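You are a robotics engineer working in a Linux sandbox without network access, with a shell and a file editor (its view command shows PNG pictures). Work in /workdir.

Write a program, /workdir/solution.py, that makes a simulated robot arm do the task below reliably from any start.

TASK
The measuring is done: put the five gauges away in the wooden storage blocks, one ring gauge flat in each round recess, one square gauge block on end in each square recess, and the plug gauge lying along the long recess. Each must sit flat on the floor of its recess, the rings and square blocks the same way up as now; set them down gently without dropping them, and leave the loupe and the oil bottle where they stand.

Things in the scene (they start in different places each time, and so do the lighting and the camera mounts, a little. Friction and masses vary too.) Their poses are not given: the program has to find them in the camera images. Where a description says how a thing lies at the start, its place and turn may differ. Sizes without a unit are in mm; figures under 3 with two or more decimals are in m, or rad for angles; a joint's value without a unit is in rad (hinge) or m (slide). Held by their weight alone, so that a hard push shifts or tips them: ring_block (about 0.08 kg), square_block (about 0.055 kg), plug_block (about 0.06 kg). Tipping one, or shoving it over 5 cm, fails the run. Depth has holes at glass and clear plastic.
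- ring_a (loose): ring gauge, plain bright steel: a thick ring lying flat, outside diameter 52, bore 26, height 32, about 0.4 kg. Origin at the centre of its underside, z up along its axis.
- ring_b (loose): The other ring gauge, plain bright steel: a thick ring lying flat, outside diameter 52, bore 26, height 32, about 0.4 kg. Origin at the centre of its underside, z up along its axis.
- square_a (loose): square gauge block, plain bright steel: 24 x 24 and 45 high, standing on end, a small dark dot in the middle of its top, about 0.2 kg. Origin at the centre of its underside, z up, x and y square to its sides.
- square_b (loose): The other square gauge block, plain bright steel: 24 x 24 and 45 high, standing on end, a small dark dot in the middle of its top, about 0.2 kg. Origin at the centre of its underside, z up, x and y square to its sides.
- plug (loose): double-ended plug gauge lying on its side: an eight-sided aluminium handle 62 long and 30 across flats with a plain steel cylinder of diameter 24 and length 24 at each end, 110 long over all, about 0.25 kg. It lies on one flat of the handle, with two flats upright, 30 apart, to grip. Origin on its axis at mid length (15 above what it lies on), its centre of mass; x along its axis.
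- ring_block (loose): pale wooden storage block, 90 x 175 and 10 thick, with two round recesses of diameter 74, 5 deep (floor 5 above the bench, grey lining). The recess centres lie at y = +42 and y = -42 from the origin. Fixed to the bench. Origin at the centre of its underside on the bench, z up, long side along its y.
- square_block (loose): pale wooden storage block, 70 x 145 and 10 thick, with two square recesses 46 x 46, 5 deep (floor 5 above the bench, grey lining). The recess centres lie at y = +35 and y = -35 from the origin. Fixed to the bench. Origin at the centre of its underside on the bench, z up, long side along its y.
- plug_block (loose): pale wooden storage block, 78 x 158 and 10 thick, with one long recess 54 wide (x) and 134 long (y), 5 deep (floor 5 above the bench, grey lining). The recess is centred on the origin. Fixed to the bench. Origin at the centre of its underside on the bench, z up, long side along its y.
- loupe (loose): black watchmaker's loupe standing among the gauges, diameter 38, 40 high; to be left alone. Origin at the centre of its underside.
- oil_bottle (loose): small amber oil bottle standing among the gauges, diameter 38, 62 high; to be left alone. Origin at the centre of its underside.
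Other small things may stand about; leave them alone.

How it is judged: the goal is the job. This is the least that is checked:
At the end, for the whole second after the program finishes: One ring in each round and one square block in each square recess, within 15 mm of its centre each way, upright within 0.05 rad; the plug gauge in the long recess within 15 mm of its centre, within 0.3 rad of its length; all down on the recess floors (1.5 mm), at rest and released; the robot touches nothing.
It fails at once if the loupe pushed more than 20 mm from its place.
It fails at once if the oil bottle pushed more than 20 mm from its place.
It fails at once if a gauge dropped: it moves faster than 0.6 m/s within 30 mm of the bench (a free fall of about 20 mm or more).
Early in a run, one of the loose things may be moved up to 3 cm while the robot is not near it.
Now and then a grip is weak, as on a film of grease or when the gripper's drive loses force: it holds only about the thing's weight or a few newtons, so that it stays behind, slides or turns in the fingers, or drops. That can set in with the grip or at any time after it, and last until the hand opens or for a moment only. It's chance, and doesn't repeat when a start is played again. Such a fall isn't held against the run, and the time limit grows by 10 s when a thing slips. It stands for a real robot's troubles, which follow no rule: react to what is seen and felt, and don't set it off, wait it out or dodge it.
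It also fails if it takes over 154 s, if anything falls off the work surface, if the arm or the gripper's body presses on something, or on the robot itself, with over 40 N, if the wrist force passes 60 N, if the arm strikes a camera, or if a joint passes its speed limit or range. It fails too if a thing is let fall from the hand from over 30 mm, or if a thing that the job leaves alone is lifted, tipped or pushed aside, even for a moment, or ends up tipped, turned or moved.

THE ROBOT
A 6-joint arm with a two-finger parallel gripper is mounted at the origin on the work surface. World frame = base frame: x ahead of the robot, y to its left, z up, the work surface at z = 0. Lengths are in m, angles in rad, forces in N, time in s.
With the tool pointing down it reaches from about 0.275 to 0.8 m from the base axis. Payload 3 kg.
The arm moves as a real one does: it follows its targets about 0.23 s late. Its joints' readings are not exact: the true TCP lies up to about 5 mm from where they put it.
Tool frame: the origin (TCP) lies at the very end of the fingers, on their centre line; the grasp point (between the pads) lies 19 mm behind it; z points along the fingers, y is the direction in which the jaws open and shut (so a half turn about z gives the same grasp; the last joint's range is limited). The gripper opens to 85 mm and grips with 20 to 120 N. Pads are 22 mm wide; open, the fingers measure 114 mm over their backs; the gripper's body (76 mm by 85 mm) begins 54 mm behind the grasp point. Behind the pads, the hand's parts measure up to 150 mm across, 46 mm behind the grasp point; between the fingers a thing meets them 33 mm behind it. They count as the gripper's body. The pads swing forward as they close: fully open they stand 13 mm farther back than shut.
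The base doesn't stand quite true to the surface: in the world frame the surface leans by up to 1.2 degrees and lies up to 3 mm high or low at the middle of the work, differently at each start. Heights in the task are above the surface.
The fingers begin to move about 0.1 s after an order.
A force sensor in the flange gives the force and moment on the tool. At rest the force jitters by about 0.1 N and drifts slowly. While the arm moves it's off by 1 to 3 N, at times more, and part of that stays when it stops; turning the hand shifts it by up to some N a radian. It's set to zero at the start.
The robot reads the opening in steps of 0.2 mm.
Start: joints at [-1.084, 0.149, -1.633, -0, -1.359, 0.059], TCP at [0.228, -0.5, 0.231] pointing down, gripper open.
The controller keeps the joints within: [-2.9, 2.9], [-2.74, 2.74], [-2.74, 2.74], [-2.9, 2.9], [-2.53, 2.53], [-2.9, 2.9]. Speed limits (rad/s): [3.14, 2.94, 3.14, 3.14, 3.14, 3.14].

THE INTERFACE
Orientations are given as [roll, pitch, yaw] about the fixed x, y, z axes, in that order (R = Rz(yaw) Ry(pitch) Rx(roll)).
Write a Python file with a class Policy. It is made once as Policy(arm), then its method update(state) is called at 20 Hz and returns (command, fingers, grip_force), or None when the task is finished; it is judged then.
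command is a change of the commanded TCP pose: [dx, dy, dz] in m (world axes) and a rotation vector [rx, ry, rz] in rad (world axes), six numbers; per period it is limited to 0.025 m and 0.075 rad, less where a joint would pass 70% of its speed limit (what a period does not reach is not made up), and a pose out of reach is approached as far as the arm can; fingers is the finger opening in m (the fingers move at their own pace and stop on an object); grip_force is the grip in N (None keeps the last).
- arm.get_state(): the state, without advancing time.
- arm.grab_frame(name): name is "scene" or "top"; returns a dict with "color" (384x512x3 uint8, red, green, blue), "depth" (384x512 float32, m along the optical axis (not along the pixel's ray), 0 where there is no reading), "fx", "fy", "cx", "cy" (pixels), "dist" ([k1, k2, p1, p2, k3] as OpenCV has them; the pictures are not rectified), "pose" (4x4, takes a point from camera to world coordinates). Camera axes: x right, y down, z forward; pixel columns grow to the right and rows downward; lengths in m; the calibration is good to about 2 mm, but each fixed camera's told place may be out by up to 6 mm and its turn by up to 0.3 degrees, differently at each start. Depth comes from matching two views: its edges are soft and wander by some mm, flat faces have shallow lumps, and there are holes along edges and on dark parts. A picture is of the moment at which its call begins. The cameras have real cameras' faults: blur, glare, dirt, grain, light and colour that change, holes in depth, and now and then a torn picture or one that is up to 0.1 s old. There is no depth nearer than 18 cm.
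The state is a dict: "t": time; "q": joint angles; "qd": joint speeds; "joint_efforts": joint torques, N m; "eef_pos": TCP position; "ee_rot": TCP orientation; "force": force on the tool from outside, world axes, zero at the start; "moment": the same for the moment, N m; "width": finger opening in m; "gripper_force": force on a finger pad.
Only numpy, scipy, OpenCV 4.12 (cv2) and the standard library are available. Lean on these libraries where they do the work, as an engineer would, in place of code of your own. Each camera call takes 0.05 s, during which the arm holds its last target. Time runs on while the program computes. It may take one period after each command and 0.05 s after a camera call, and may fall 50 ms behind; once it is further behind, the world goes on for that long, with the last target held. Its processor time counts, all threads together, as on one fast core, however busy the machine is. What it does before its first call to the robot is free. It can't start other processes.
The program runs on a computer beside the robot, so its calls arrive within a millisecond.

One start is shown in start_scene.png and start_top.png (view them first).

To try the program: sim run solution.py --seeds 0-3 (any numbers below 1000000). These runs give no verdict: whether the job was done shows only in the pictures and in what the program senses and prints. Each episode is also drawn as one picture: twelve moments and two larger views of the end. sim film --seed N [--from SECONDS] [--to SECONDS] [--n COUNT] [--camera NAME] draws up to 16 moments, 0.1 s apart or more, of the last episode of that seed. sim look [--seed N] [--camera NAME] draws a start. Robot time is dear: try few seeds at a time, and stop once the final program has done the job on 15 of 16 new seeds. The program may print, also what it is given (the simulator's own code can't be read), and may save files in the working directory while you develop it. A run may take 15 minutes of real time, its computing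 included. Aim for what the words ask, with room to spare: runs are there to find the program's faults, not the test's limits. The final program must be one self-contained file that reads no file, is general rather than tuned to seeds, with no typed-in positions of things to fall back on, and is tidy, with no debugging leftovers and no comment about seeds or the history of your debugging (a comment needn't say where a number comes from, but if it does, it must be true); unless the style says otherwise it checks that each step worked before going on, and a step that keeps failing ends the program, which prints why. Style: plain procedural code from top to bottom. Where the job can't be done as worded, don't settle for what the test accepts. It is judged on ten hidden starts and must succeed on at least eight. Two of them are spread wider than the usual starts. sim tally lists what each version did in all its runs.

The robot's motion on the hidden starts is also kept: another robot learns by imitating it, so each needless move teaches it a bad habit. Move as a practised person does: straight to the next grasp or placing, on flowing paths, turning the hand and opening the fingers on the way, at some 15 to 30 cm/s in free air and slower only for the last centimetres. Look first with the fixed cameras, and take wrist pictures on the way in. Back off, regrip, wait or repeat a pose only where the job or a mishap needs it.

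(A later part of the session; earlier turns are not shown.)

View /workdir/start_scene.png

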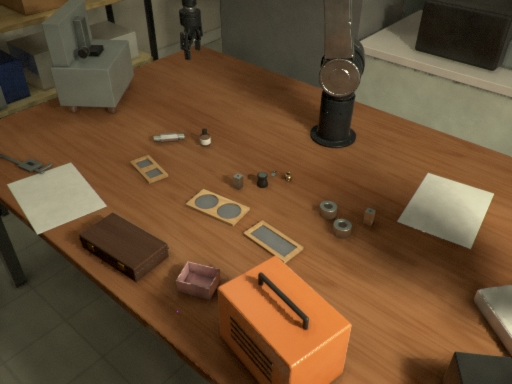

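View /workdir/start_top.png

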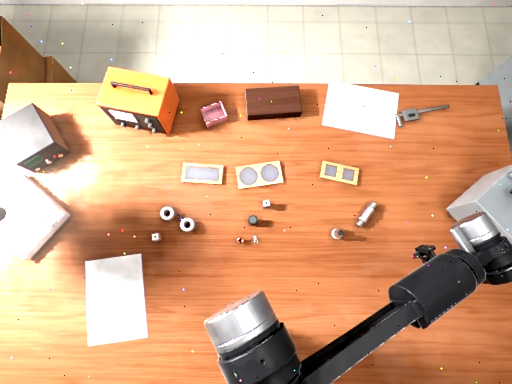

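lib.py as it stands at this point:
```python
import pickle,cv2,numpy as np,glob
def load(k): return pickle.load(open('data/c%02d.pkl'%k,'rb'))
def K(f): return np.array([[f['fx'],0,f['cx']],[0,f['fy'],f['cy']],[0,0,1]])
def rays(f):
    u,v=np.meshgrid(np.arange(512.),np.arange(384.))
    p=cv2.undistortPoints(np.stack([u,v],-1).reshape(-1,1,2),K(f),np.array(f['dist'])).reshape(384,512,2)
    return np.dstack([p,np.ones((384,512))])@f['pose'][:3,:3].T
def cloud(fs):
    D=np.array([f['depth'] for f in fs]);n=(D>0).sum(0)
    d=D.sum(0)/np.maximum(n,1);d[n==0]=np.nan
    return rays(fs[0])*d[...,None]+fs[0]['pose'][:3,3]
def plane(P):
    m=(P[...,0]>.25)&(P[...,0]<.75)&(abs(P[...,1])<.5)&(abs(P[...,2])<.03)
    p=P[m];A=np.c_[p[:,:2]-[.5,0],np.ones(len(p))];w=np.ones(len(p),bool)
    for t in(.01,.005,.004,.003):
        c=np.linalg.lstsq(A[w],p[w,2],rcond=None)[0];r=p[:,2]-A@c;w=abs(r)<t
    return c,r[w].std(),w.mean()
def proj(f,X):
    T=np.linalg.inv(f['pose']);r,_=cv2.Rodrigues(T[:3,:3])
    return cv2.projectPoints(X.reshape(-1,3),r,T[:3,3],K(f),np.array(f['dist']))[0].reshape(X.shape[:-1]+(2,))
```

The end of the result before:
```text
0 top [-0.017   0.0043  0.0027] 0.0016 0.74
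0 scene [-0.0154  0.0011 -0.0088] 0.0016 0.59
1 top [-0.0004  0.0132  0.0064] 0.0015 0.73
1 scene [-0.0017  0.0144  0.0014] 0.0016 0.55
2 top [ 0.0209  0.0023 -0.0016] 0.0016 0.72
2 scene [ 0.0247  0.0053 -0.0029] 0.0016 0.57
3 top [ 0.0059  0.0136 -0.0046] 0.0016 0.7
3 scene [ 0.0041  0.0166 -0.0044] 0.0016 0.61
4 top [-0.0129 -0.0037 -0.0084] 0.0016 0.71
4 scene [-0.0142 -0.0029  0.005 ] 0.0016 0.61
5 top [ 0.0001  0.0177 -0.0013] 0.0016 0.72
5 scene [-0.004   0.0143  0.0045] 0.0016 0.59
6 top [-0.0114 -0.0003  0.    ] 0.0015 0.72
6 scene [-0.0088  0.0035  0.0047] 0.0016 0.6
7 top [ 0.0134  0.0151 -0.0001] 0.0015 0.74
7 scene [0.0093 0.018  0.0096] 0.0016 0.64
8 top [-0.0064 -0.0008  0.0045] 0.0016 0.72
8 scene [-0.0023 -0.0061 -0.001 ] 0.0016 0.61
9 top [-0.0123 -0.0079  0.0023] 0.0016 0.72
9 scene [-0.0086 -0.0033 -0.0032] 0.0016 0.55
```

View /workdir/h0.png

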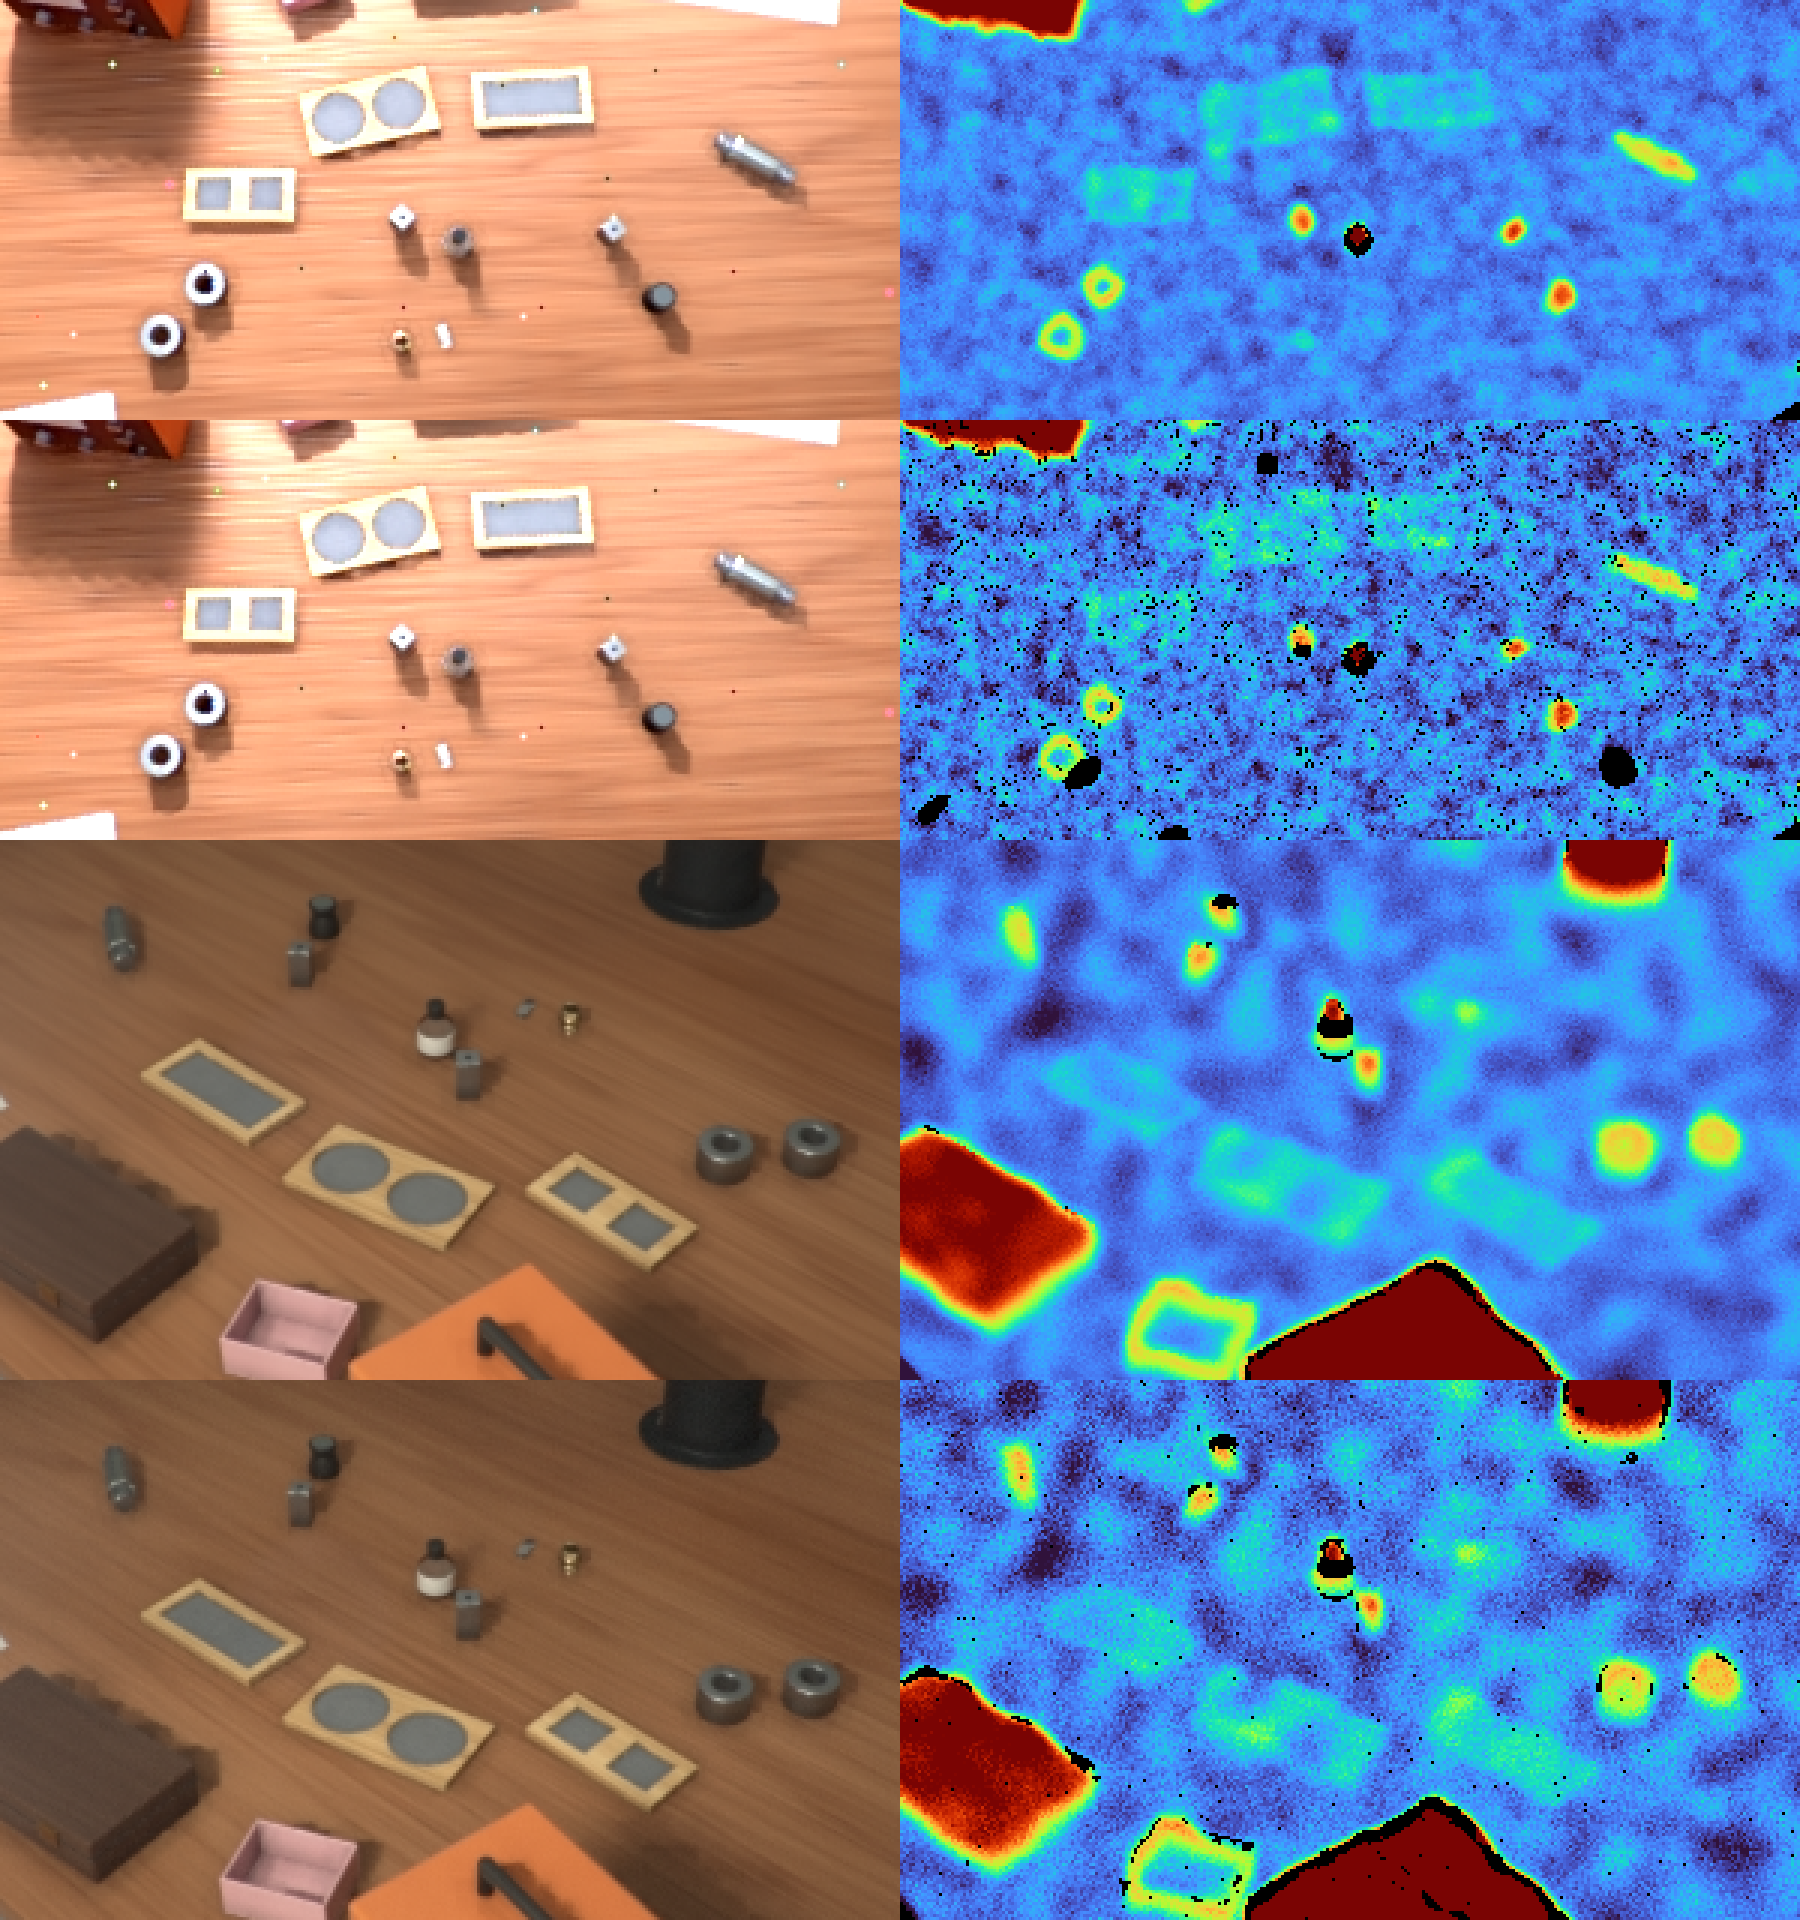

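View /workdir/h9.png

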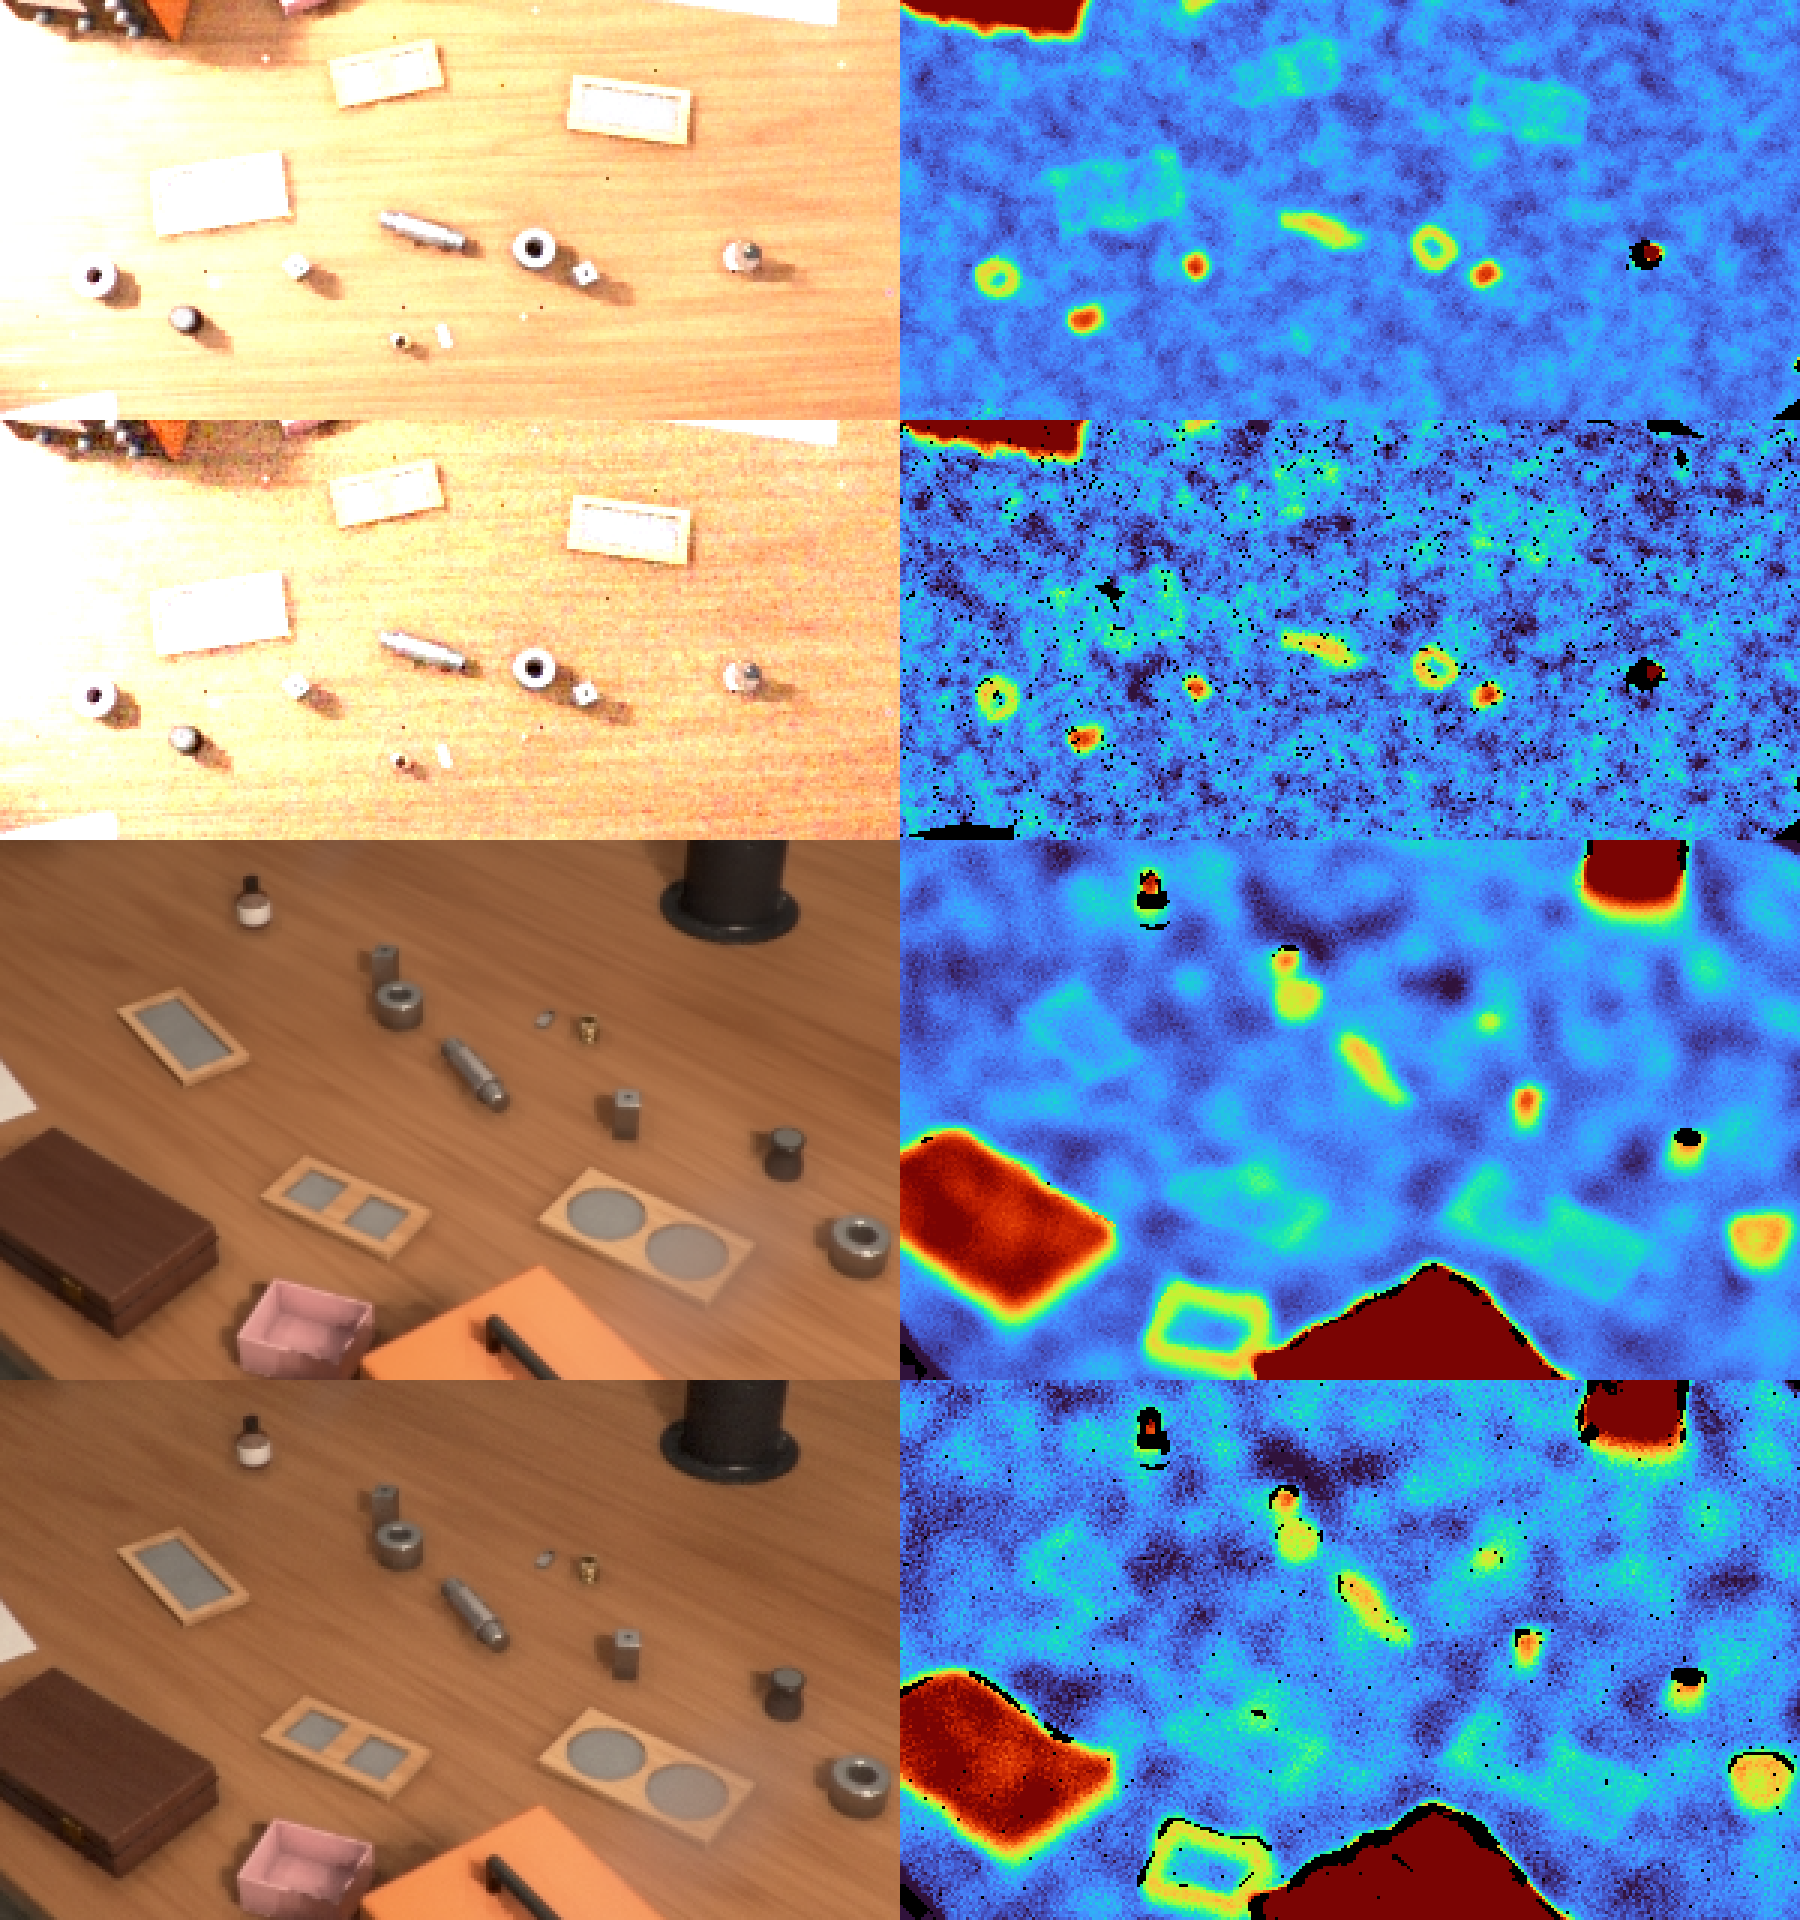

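```bash
cd /workdir; cat > per.py <<'E'
import cv2
import numpy as np
from types import SimpleNamespace
from scipy.optimize import least_squares
from scipy.spatial.transform import Rotation

cv2.setNumThreads(1)

REACH = (0.27, 0.81)
FLOOR, RIM = 0.005, 0.010


# ---------------------------------------------------------------- shapes

def disc(diameter, z, y=0.0):
    a = np.linspace(0, 2 * np.pi, 20, endpoint=False)
    return np.c_[diameter / 2 * np.cos(a), y + diameter / 2 * np.sin(a), np.full(20, z)]


def rect(lx, ly, z, y=0.0):
    return np.array([[-lx, -ly, 0], [lx, -ly, 0], [lx, ly, 0], [-lx, ly, 0]]) / 2 + [0, y, z]


def solid(*outlines):
    return np.vstack(outlines)


def walls(lx, ly, height):
    low, high = rect(lx, ly, 0), rect(lx, ly, height)
    return [solid(low[[i - 1, i]], high[[i - 1, i]]) for i in range(4)]


def rod(x0, x1, across, z):
    a = np.pi / 8 + np.arange(8) * np.pi / 4
    r = across / 2 / np.cos(np.pi / 8)
    return solid(*[np.c_[np.full(8, x), r * np.cos(a), z + r * np.sin(a)] for x in (x0, x1)])


def shape(body, top, height, symmetry=0.0, recesses=()):
    """Convex patches of even colour: `body` is drawn far to near, then `top` in order."""
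    return SimpleNamespace(body=body, top=top, height=height, symmetry=symmetry,
                           recesses=recesses, points=solid(*body, *top))


def block_shape(lx, ly, recesses):
    return shape([solid(rect(lx, ly, 0), rect(lx, ly, RIM))], [rect(lx, ly, RIM), *recesses],
                 RIM, np.pi, recesses)


LINING = 0.009
SHAPES = {
    "ring": shape([solid(disc(.052, 0), disc(.052, .032))], [disc(.052, .032), disc(.026, .032)], .032),
    "square": shape(walls(.024, .024, .045), [rect(.024, .024, .045), disc(.006, .045)], .045, np.pi / 2),
    "plug": shape([rod(-.055, -.031, .023, .015), rod(-.031, .031, .030, .015), rod(.031, .055, .023, .015)],
                  [rect(.062, .0124, .030)], .030, np.pi),
    "loupe": shape([solid(disc(.038, 0), disc(.028, .040))], [disc(.028, .040)], .040),
    "bottle": shape([solid(disc(.038, 0), disc(.038, .026))],
                    [solid(disc(.038, .026), disc(.036, .036)), solid(disc(.016, .044), disc(.016, .062))], .062),
    "ring_block": block_shape(.090, .175, [disc(.074, LINING, y) for y in (-.042, .042)]),
    "square_block": block_shape(.070, .145, [rect(.046, .046, LINING, y) for y in (-.035, .035)]),
    "plug_block": block_shape(.078, .158, [rect(.054, .134, LINING)]),
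}


def turn(angle):
    c, s = np.cos(angle), np.sin(angle)
    return np.array([[c, -s, 0], [s, c, 0], [0, 0, 1]])


def wrap(angle, period):
    return (angle + period / 2) % period - period / 2


def new_thing(kind, pose, base=0.0):
    return SimpleNamespace(kind=kind, shape=SHAPES[kind], pose=np.array(pose, float), base=base)


def placed(points, pose, base=0.0):
    return points @ turn(pose[2]).T + [pose[0], pose[1], base]


# ---------------------------------------------------------------- cameras

def make_camera(frame):
    matrix = np.array([[frame["fx"], 0, frame["cx"]], [0, frame["fy"], frame["cy"]], [0, 0, 1]])
    dist = np.asarray(frame["dist"], float)
    size = frame["depth"].shape[::-1]
    rays, _ = cv2.initInverseRectificationMap(matrix, dist, None, np.eye(3), size, cv2.CV_32FC2)
    rays = np.dstack([rays, np.ones(rays.shape[:2], np.float32)])
    return SimpleNamespace(matrix=matrix, dist=dist, rays=rays, pose=np.array(frame["pose"], float))


def project(cam, points):
    p = (points - cam.pose[:3, 3]) @ cam.pose[:3, :3]
    x, y = p[..., 0] / p[..., 2], p[..., 1] / p[..., 2]
    k1, k2, p1, p2, k3 = cam.dist
    r2 = x * x + y * y
    radial = 1 + r2 * (k1 + r2 * (k2 + r2 * k3))
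    u = x * radial + 2 * p1 * x * y + p2 * (r2 + 2 * x * x)
    v = y * radial + 2 * p2 * x * y + p1 * (r2 + 2 * y * y)
    return np.stack([u * cam.matrix[0, 0] + cam.matrix[0, 2], v * cam.matrix[1, 1] + cam.matrix[1, 2]], -1)


def back_project(cam, pixel, z):
    ray = cv2.undistortPoints(np.array([[pixel]], float), cam.matrix, cam.dist)[0, 0]
    ray = cam.pose[:3, :3] @ [*ray, 1]
    return (cam.pose[:3, 3] + ray * (z - cam.pose[2, 3]) / ray[2])[:2]


def mean_depth(frames):
    depths = np.array([f["depth"] for f in frames])
    count = (depths > 0).sum(0, dtype=np.float32)
    return np.where(count >= len(frames) / 3, depths.sum(0) / np.maximum(count, 1), np.float32(np.nan))


def bench_pose(cam, depth):
    p = (cam.rays[::3, ::3] * depth[::3, ::3, None]).reshape(-1, 3) @ cam.pose[:3, :3].T + cam.pose[:3, 3]
    p = p[(p[:, 0] > 0.2) & (np.hypot(p[:, 0], p[:, 1]) < REACH[1]) & (abs(p[:, 2]) < 0.03)]
    terms = np.c_[p[:, 0] - 0.5, p[:, 1], np.ones(len(p))]
    keep = np.ones(len(p), bool)
    for limit in (0.010, 0.006, 0.005, 0.004, 0.004):
        plane = np.linalg.lstsq(terms[keep], p[keep, 2], rcond=None)[0]
        keep = abs(p[:, 2] - terms @ plane) < limit
    return plane


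def plane_frame(plane):
    frame = np.eye(4)
    frame[:3, :3] = Rotation.from_rotvec([plane[1], -plane[0], 0]).as_matrix()
    frame[:3, 3] = [0.5, 0, plane[2]] - frame[:3, :3] @ [0.5, 0, 0]
    return frame


def make_view(cam, frames):
    colors = [f["color"] for f in frames]
    if len(colors) > 2:
        total = np.sum(colors, 0, dtype=np.float32) - np.max(colors, 0) - np.min(colors, 0)
        color = total / (len(colors) - 2)
    else:
        color = np.mean(colors, 0, dtype=np.float32)
    mix = np.float32([[1, 0, -1], [-1, 2, -1], [.17, .17, .17]])
    tones = cv2.transform(cv2.log(color + 15), mix)
    height = cam.rays @ cam.pose[2, :3].astype(np.float32) * mean_depth(frames) + np.float32(cam.pose[2, 3])
    return SimpleNamespace(cam=cam, tones=tones, height=height)


# ---------------------------------------------------------------- outline fitting

FINE = 4


def window(cam, thing, margin):
    pixels = project(cam, placed(thing.shape.points, thing.pose, thing.base))
    size = np.array(cam.rays.shape[1::-1])
    low = np.clip(pixels.min(0) - margin, 0, size - 2).astype(int)
    high = np.clip(pixels.max(0) + margin + 2, low + 2, size).astype(int)
    return low, high


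def crop(image, box):
    return image[box[0][1]:box[1][1], box[0][0]:box[1][0]]


def cover(pixels, box):
    w, h = box[1] - box[0]
    canvas = np.zeros((h * FINE, w * FINE), np.uint8)
    corners = np.rint(((pixels - box[0] + 0.5) * FINE - 0.5) * 16).astype(np.int32)
    cv2.fillConvexPoly(canvas, cv2.convexHull(corners), 255, cv2.LINE_8, 4)
    return cv2.resize(canvas, (w, h), interpolation=cv2.INTER_AREA) * np.float32(1 / 255)


def patch_covers(cam, thing, pose, box):
    parts = thing.shape.body + thing.shape.top
    points = placed(thing.shape.points, pose, thing.base)
    pixels = project(cam, points)
    ends = np.cumsum([0] + [len(p) for p in parts])
    far = [np.linalg.norm(points[ends[i]:ends[i + 1], :2].mean(0) - cam.pose[:2, 3]) for i in range(len(thing.shape.body))]
    order = list(np.argsort(far)[::-1]) + list(range(len(far), len(parts)))
    return [cover(pixels[ends[i]:ends[i + 1]], box) for i in order]


def silhouette(cam, thing, box):
    return cover(project(cam, placed(thing.shape.points, thing.pose, thing.base)), box)


def grow(mask, pixels):
    return cv2.dilate((mask > 0.2).astype(np.uint8), np.ones((2 * pixels + 1,) * 2, np.uint8)) > 0


def misfit(view, thing, others, with_height=False):
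    cam = view.cam
    box = window(cam, thing, 5)
    use = grow(silhouette(cam, thing, box), 5)
    height = crop(view.height, box)
    use &= ~grow(height > 0.08, 2)
    behind = []
    for other in others:
        low, high = window(cam, other, 1)
        if other is thing or (low > box[1]).any() or (high < box[0]).any():
            continue
        if other.shape.recesses:
            behind += patch_covers(cam, other, other.pose, box)
        else:
            use &= ~grow(silhouette(cam, other, box), 1)
    data = crop(view.tones, box)
    if with_height:
        data = np.dstack([data, 10 * np.nan_to_num(height, nan=thing.shape.height / 2)])
    data = data[use] - np.median(data.reshape(-1, data.shape[2]), 0)
    rows, cols = np.nonzero(use)
    slopes = np.c_[rows / use.shape[0] - 0.5, cols / use.shape[1] - 0.5]

    def residual(pose):
        shown, free = [], np.ones(use.shape, np.float32)
        for patch in (behind + patch_covers(cam, thing, pose, box))[::-1]:
            shown.append(patch * free)
            free = free - shown[-1]
        layers = cv2.GaussianBlur(cv2.merge(shown + [free]), (5, 5), 0.7)[use]
        terms = np.c_[layers, slopes * layers[:, -1:]]
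        levels = np.linalg.solve(terms.T @ terms + 0.3 * np.eye(terms.shape[1]), terms.T @ data)
        return (data - terms @ levels).ravel()
    return residual


def fit_pose(thing, residuals, steps=6):
    scale = np.array([0.001, 0.001, 0.001 / np.linalg.norm(thing.shape.points[:, :2], axis=1).max()])
    n = 3 if thing.shape.symmetry else 2

    def pose_of(x):
        return thing.pose + np.pad(x, (0, 3 - n)) * scale

    def total(x):
        return np.concatenate([r(pose_of(x)) for r in residuals])

    def slope(x):
        return np.transpose([total(x + d) - total(x - d) for d in np.eye(n)]) / 2
    fit = least_squares(total, np.zeros(n), slope, x_scale=4.0, loss="soft_l1", f_scale=0.15, max_nfev=steps, ftol=3e-3)
    return pose_of(fit.x), fit


# ---------------------------------------------------------------- detection

def bench_grid(cell):
    x, y = np.meshgrid(np.arange(0.1, 0.9, cell), np.arange(-0.75, 0.75, cell))
    return np.dstack([x, y]).astype(np.float32)


def flatten(view, image, grid, z):
    pixels = project(view.cam, np.dstack([grid, np.full(grid.shape[:2], z)])).astype(np.float32)
    return cv2.remap(image, pixels, None, cv2.INTER_LINEAR, borderMode=cv2.BORDER_REPLICATE)


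def plan_view(outline, yaw, cell, half):
    return cover(placed(outline, (0, 0, yaw))[:, :2] / cell, (np.array([-half] * 2), np.array([half + 1] * 2)))


def find_blocks(top, scene):
    cell, half = 0.005, 22
    grid = bench_grid(cell)
    radius = np.linalg.norm(grid, axis=2)
    work = (radius > REACH[0]) & (radius < REACH[1])
    height = flatten(top, np.nan_to_num(top.height), grid, RIM)
    tall = cv2.dilate(height, np.ones((3, 3))) > 0.02
    raised = np.where(tall, 0, np.clip(height / 0.004 - 1, -1, 1)).astype(np.float32)
    warmth = flatten(scene, scene.tones[..., 0].copy(), grid, RIM)
    hidden = flatten(scene, np.nan_to_num(scene.height, nan=1), grid, RIM) > 0.02
    grey = np.where(hidden, 0, np.clip(2 - 4 * warmth / np.median(warmth[work]), -1, 1)).astype(np.float32)
    maps = np.dstack([raised, grey])
    scores = {}
    for kind in ("ring_block", "square_block", "plug_block"):
        s = SHAPES[kind]
        for yaw in np.arange(0, np.pi, np.pi / 15):
            wood = plan_view(s.top[0], yaw, cell, half)
            lining = sum(plan_view(r, yaw, cell, half) for r in s.recesses)
            around = grow(wood, 2) - wood
            template = np.dstack([wood - 0.7 * lining - around, 2 * lining - wood]).astype(np.float32)
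            score = cv2.matchTemplate(maps, template, cv2.TM_CCORR) / abs(template).sum()
            scores[kind, yaw] = np.pad(score, half) * work
    found = []
    while scores:
        kind, yaw = max(scores, key=lambda k: scores[k].max())
        at = np.unravel_index(scores[kind, yaw].argmax(), work.shape)
        found.append(new_thing(kind, [*grid[at], yaw]))
        found[-1].score = scores[kind, yaw][at]
        free = np.linalg.norm(grid - grid[at], axis=2) > 0.07
        scores = {k: s * free for k, s in scores.items() if k[0] != kind}
    return found


def find_standing(top):
    cell = 0.003
    grid = bench_grid(cell)
    radius = np.linalg.norm(grid, axis=2)
    holes = np.isnan(top.height)
    height = flatten(top, np.where(holes, np.float32(0.03), top.height), grid, 0.035)
    count, labels, stats, _ = cv2.connectedComponentsWithStats((height > 0.018).astype(np.uint8))
    out = []
    for i in range(1, count):
        m = labels == i
        if not 20 < stats[i, 4] < 2000 or not REACH[0] < radius[m].mean() < REACH[1]:
            continue
        p = grid[m]
        w, v = np.linalg.eigh(np.cov(p.T))
        out.append((p.mean(0), 4 * np.sqrt(w), np.arctan2(v[1, 1], v[0, 1]), height[m].max(), np.median(height[m]),stats[i, 4] * cell * cell, flatten(top,holes.astype(np.float32),grid,.035)[m].mean()))
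    return out
E
cat > t1.py <<'E'
from per import *
import lib,time
np.set_printoptions(precision=3,suppress=True,linewidth=150)
for k in range(10):
    d=lib.load(k);V={};t=time.process_time()
    for n in('top','scene'):
        c=make_camera(d[n][0]);pl=bench_pose(c,mean_depth(d[n]));c.pose=np.linalg.inv(plane_frame(pl))@c.pose
        V[n]=make_view(c,d[n])
    t1=time.process_time()
    B=find_blocks(V['top'],V['scene']);t2=time.process_time()
    print(k,t1-t,t2-t1)
    for b in B:
        a,f=fit_pose(b,[misfit(V['scene'],b,B)]);c,g=fit_pose(b,[misfit(V['top'],b,B,True)])
        print(' ',b.kind,b.pose,round(b.score,2),a,(a-c)*1000,f.nfev,g.nfev)
    print(time.process_time()-t2)
    for o in sorted(find_standing(V['top']),key=lambda o:o[5]):print('   ',o[0],o[1]*1000,np.array(o[3:5])*1000,int(o[5]*1e6),round(o[6],2))
E
OMP_NUM_THREADS=1 python3 t1.py
```

```text
0 0.11843047000000007 0.25571325999999994
  ring_block [0.64  0.085 0.209] 0.63 [0.645 0.08  0.198] [ 9.217 -9.168  1.916] 6 5
  square_block [0.53 0.26 0.  ] 0.62 [ 0.535  0.254 -0.037] [ 6.619 -7.705 -2.388] 6 6
  plug_block [ 0.65 -0.13  0.  ] 0.54 [ 0.655 -0.141  0.007] [  8.042 -10.943   0.723] 6 5
0.12786501000000006
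    [ 0.456 -0.219] [25.129 35.281] [43.538 30.689] 684 0.0
    [0.48 0.05] [28.386 36.872] [38.757 28.371] 810 0.0
    [ 0.37  -0.271] [33.858 41.746] [40.307 30.18 ] 1098 0.0
    [ 0.452 -0.021] [37.915 43.852] [60.031 30.   ] 1269 0.68
    [0.404 0.304] [48.77 53.94] [29.996 23.373] 1404 0.0
    [0.343 0.355] [56.117 61.191] [27.319 22.456] 1458 0.0
    [ 0.546 -0.413] [ 27.714 111.001] [32.205 23.595] 2358 0.0
1 0.09769479000000003 0.2534127399999999
  plug_block [ 0.63  -0.115  2.932] 0.63 [ 0.623 -0.117  2.921] [-12.949  -2.55   -6.098] 6 5
  square_block [0.645 0.11  0.   ] 0.63 [0.635 0.11  0.094] [-13.579  -1.534  -5.951] 6 5
  ring_block [0.605 0.305 2.932] 0.57 [0.598 0.307 2.926] [-13.488   0.279   6.8  ] 6 6
0.12728024000000016
    [ 0.538 -0.028] [33.825 34.918] [45.387 31.485] 909 0.0
    [0.451 0.253] [31.872 36.811] [42.642 29.959] 909 0.0
    [ 0.389 -0.32 ] [31.295 38.189] [30.734 28.917] 918 0.65
    [0.503 0.372] [37.484 41.56 ] [60.683 30.   ] 1206 0.64
    [0.324 0.351] [50.486 58.18 ] [30.877 25.937] 1854 0.0
    [ 0.386 -0.406] [53.054 59.704] [29.837 24.767] 1908 0.03
    [ 0.348 -0.24 ] [26.126 98.705] [30.463 24.441] 1971 0.0
2 0.08774346999999993 0.25257722000000005
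  square_block [0.54  0.23  2.932] 0.65 [0.544 0.234 2.995] [ 2.458  5.044 13.459] 6 4
  ring_block [0.675 0.105 0.   ] 0.63 [0.676 0.108 0.038] [ 1.781  5.958 18.86 ] 6 4
  plug_block [ 0.67  -0.125  0.   ] 0.63 [ 0.67  -0.121  0.01 ] [ 2.164  5.702 -3.917] 6 6
0.11105345
    [0.409 0.143] [30.42 34.8 ] [30.824 30.   ] 819 0.75
    [0.502 0.419] [28.774 36.971] [47.412 31.289] 819 0.0
    [0.402 0.363] [33.976 35.979] [46.555 32.582] 945 0.0
    [ 0.38  -0.183] [39.772 40.668] [60.688 30.   ] 1224 0.67
    [0.556 0.021] [49.169 62.311] [30.384 23.642] 1566 0.0
    [ 0.409 -0.274] [50.793 57.742] [31.725 25.28 ] 1872 0.01
    [ 0.582 -0.339] [ 29.009 104.622] [33.378 26.472] 2340 0.0
3 0.08973589000000004 0.23007745999999996
  square_block [0.67  0.015 2.932] 0.63 [0.665 0.017 2.944] [-7.314 10.883 -2.658] 6 5
  ring_block [ 0.49  -0.25   2.932] 0.55 [ 0.484 -0.247  2.951] [ -5.679  12.441 -10.289] 6 6
  plug_block [0.61  0.305 2.932] 0.54 [0.607 0.307 2.988] [-7.766  6.684 -1.241] 6 6
0.09870049000000014
    [0.535 0.14 ] [27.881 32.973] [41.947 29.793] 702 0.04
    [0.482 0.301] [27.651 36.987] [45.865 30.202] 783 0.03
    [ 0.444 -0.404] [26.88  45.334] [35.913 27.266] 936 0.07
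    [ 0.392 -0.114] [39.757 41.108] [60.635 30.   ] 1260 0.66
    [ 0.382 -0.28 ] [45.806 52.463] [29.115 23.426] 1386 0.02
    [ 0.504 -0.013] [51.125 64.503] [27.131 23.557] 1638 0.0
    [0.412 0.305] [ 26.322 105.06 ] [32.187 25.729] 2070 0.0
4 0.08272045000000006 0.22101013000000025
  ring_block [ 0.55  -0.33   2.932] 0.67 [ 0.552 -0.33   2.957] [2.585 2.56  6.565] 6 5
  plug_block [0.645 0.17  0.   ] 0.67 [ 0.641  0.169 -0.008] [-1.503  2.249  6.251] 5 6
  square_block [ 0.525 -0.07   2.932] 0.64 [ 0.526 -0.068  3.004] [0.889 1.706 7.854] 5 6
0.09688447
    [ 0.413 -0.34 ] [28.741 33.96 ] [43.684 30.729] 756 0.01
    [0.451 0.038] [30.237 36.33 ] [30. 30.] 846 0.76
    [ 0.38  -0.386] [29.262 39.255] [43.609 31.051] 882 0.0
    [ 0.396 -0.155] [39.556 42.758] [63.992 30.   ] 1269 0.71
    [0.571 0.385] [48.404 54.606] [29.353 23.846] 1593 0.0
    [0.518 0.233] [ 23.289 101.111] [30.47  23.303] 1719 0.0
    [0.322 0.385] [51.266 55.661] [32.434 26.189] 1872 0.01
5 0.09834837000000007 0.23211110999999995
  ring_block [0.615 0.21  0.   ] 0.61 [ 0.62   0.21  -0.092] [ 5.747  1.202 -3.855] 6 6
  plug_block [ 0.54 -0.03  0.  ] 0.57 [ 0.543 -0.028 -0.119] [ 7.094  0.591 -4.678] 6 6
  square_block [ 0.59  -0.34   2.932] 0.55 [ 0.594 -0.343  2.945] [ 8.339 -1.077  7.592] 6 4
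0.09996065999999981
    [0.385 0.2  ] [26.471 33.388] [44.341 31.459] 684 0.0
    [ 0.494 -0.239] [27.88  38.818] [43.7   30.717] 837 0.0
    [ 0.427 -0.439] [31.04  38.709] [31.25  29.916] 927 0.65
    [0.35  0.101] [37.16  39.732] [64.524 30.   ] 1134 0.73
    [0.459 0.111] [45.73  64.487] [27.27  21.608] 1197 0.0
    [ 0.369 -0.289] [51.278 53.858] [29.27  23.785] 1611 0.0
    [0.427 0.444] [ 26.949 107.005] [29.596 23.836] 2178 0.02
6 0.09648878000000005 0.2516204999999996
  ring_block [0.62  0.285 0.   ] 0.63 [ 0.628  0.288 -0.052] [10.51   2.089 -2.566] 6 6
  square_block [ 0.59  -0.22   2.932] 0.56 [ 0.592 -0.219  3.066] [11.359  5.107 -5.44 ] 6 5
  plug_block [0.71  0.08  0.209] 0.54 [0.711 0.081 0.164] [10.059  4.699  2.506] 6 6
0.10771101999999999
    [0.512 0.214] [24.556 30.014] [41.344 29.102] 567 0.0
    [ 0.43  -0.108] [23.122 34.405] [41.002 29.364] 612 0.0
    [0.307 0.282] [32.105 39.886] [41.403 30.986] 990 0.0
    [0.477 0.389] [36.473 45.891] [61.78 30.  ] 1296 0.63
    [0.542 0.081] [48.883 55.272] [29.605 23.966] 1476 0.0
    [ 0.372 -0.468] [48.245 64.188] [34.237 26.148] 2079 0.01
    [ 0.427 -0.259] [ 32.025 102.997] [35.948 24.852] 2484 0.0
7 0.08862291999999972 0.22973134999999978
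  square_block [0.655 0.055 0.209] 0.65 [0.655 0.06  0.137] [  2.062  11.296 -10.889] 6 5
  ring_block [0.57  0.295 2.932] 0.6 [0.571 0.298 3.02 ] [ 4.779 10.174 -0.528] 6 6
  plug_block [ 0.615 -0.295  2.932] 0.59 [ 0.618 -0.284  3.051] [ 1.501 13.769 -2.207] 6 6
0.12276014000000046
    [ 0.451 -0.031] [29.925 37.379] [31.771 30.   ] 828 0.75
    [0.455 0.504] [26.336 40.705] [46.097 30.905] 828 0.0
    [ 0.479 -0.387] [29.698 41.41 ] [44.186 31.328] 945 0.0
    [ 0.416 -0.139] [39.083 41.42 ] [61.469 30.   ] 1233 0.72
    [0.453 0.065] [47.932 50.703] [28.61  23.657] 1341 0.0
    [0.378 0.235] [ 21.151 112.983] [30.213 24.326] 1791 0.0
    [ 0.455 -0.262] [52.805 64.024] [30.981 25.095] 1881 0.0
8 0.09320518 0.2310117199999997
  ring_block [ 0.67  -0.195  0.209] 0.68 [ 0.672 -0.192  0.126] [ 6.587  3.208 -1.114] 6 6
  square_block [0.51  0.305 0.   ] 0.65 [ 0.515  0.306 -0.052] [5.731 4.475 5.536] 6 4
  plug_block [0.6   0.065 2.932] 0.59 [0.604 0.067 3.034] [5.934 4.018 0.121] 6 5
0.09092725000000002
    [ 0.3   -0.363] [24.427 29.431] [43.294 31.185] 558 0.0
    [ 0.464 -0.019] [30.461 35.619] [37.256 28.886] 828 0.0
    [ 0.447 -0.214] [29.361 37.811] [44.302 30.658] 864 0.0
    [0.459 0.431] [38.256 44.295] [64.917 30.   ] 1296 0.6
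    [ 0.571 -0.344] [42.589 60.978] [32.638 24.927] 1674 0.0
    [0.433 0.19 ] [47.509 53.974] [30.    23.616] 1728 0.12
    [0.309 0.362] [ 28.928 106.488] [34.254 25.379] 2367 0.0
9 0.08779010000000032 0.2167842499999999
  plug_block [ 0.635 -0.265  2.932] 0.66 [ 0.632 -0.262  2.954] [-5.571  4.825  0.45 ] 6 5
  square_block [0.7   0.06  0.209] 0.62 [0.698 0.062 0.18 ] [-4.674  6.944 -0.116] 6 6
  ring_block [0.545 0.285 0.209] 0.55 [0.538 0.288 0.116] [-6.218  6.874 -7.121] 6 6
0.09447355000000002
    [0.439 0.179] [29.553 34.06 ] [44.485 31.082] 783 0.0
    [ 0.412 -0.186] [30.168 39.987] [42.271 31.165] 936 0.0
    [0.377 0.319] [32.927 44.258] [42.138 32.713] 1125 0.0
    [ 0.427 -0.393] [38.99  43.644] [59.17 30.  ] 1314 0.66
    [0.254 0.427] [32.958 56.912] [30. 30.] 1395 0.95
    [0.435 0.433] [48.409 60.682] [29.103 23.344] 1638 0.0
    [ 0.449 -0.124] [56.511 61.817] [28.555 23.61 ] 1665 0.0
    [0.481 0.02 ] [28.744 96.562] [31.594 24.025] 2052 0.0
```

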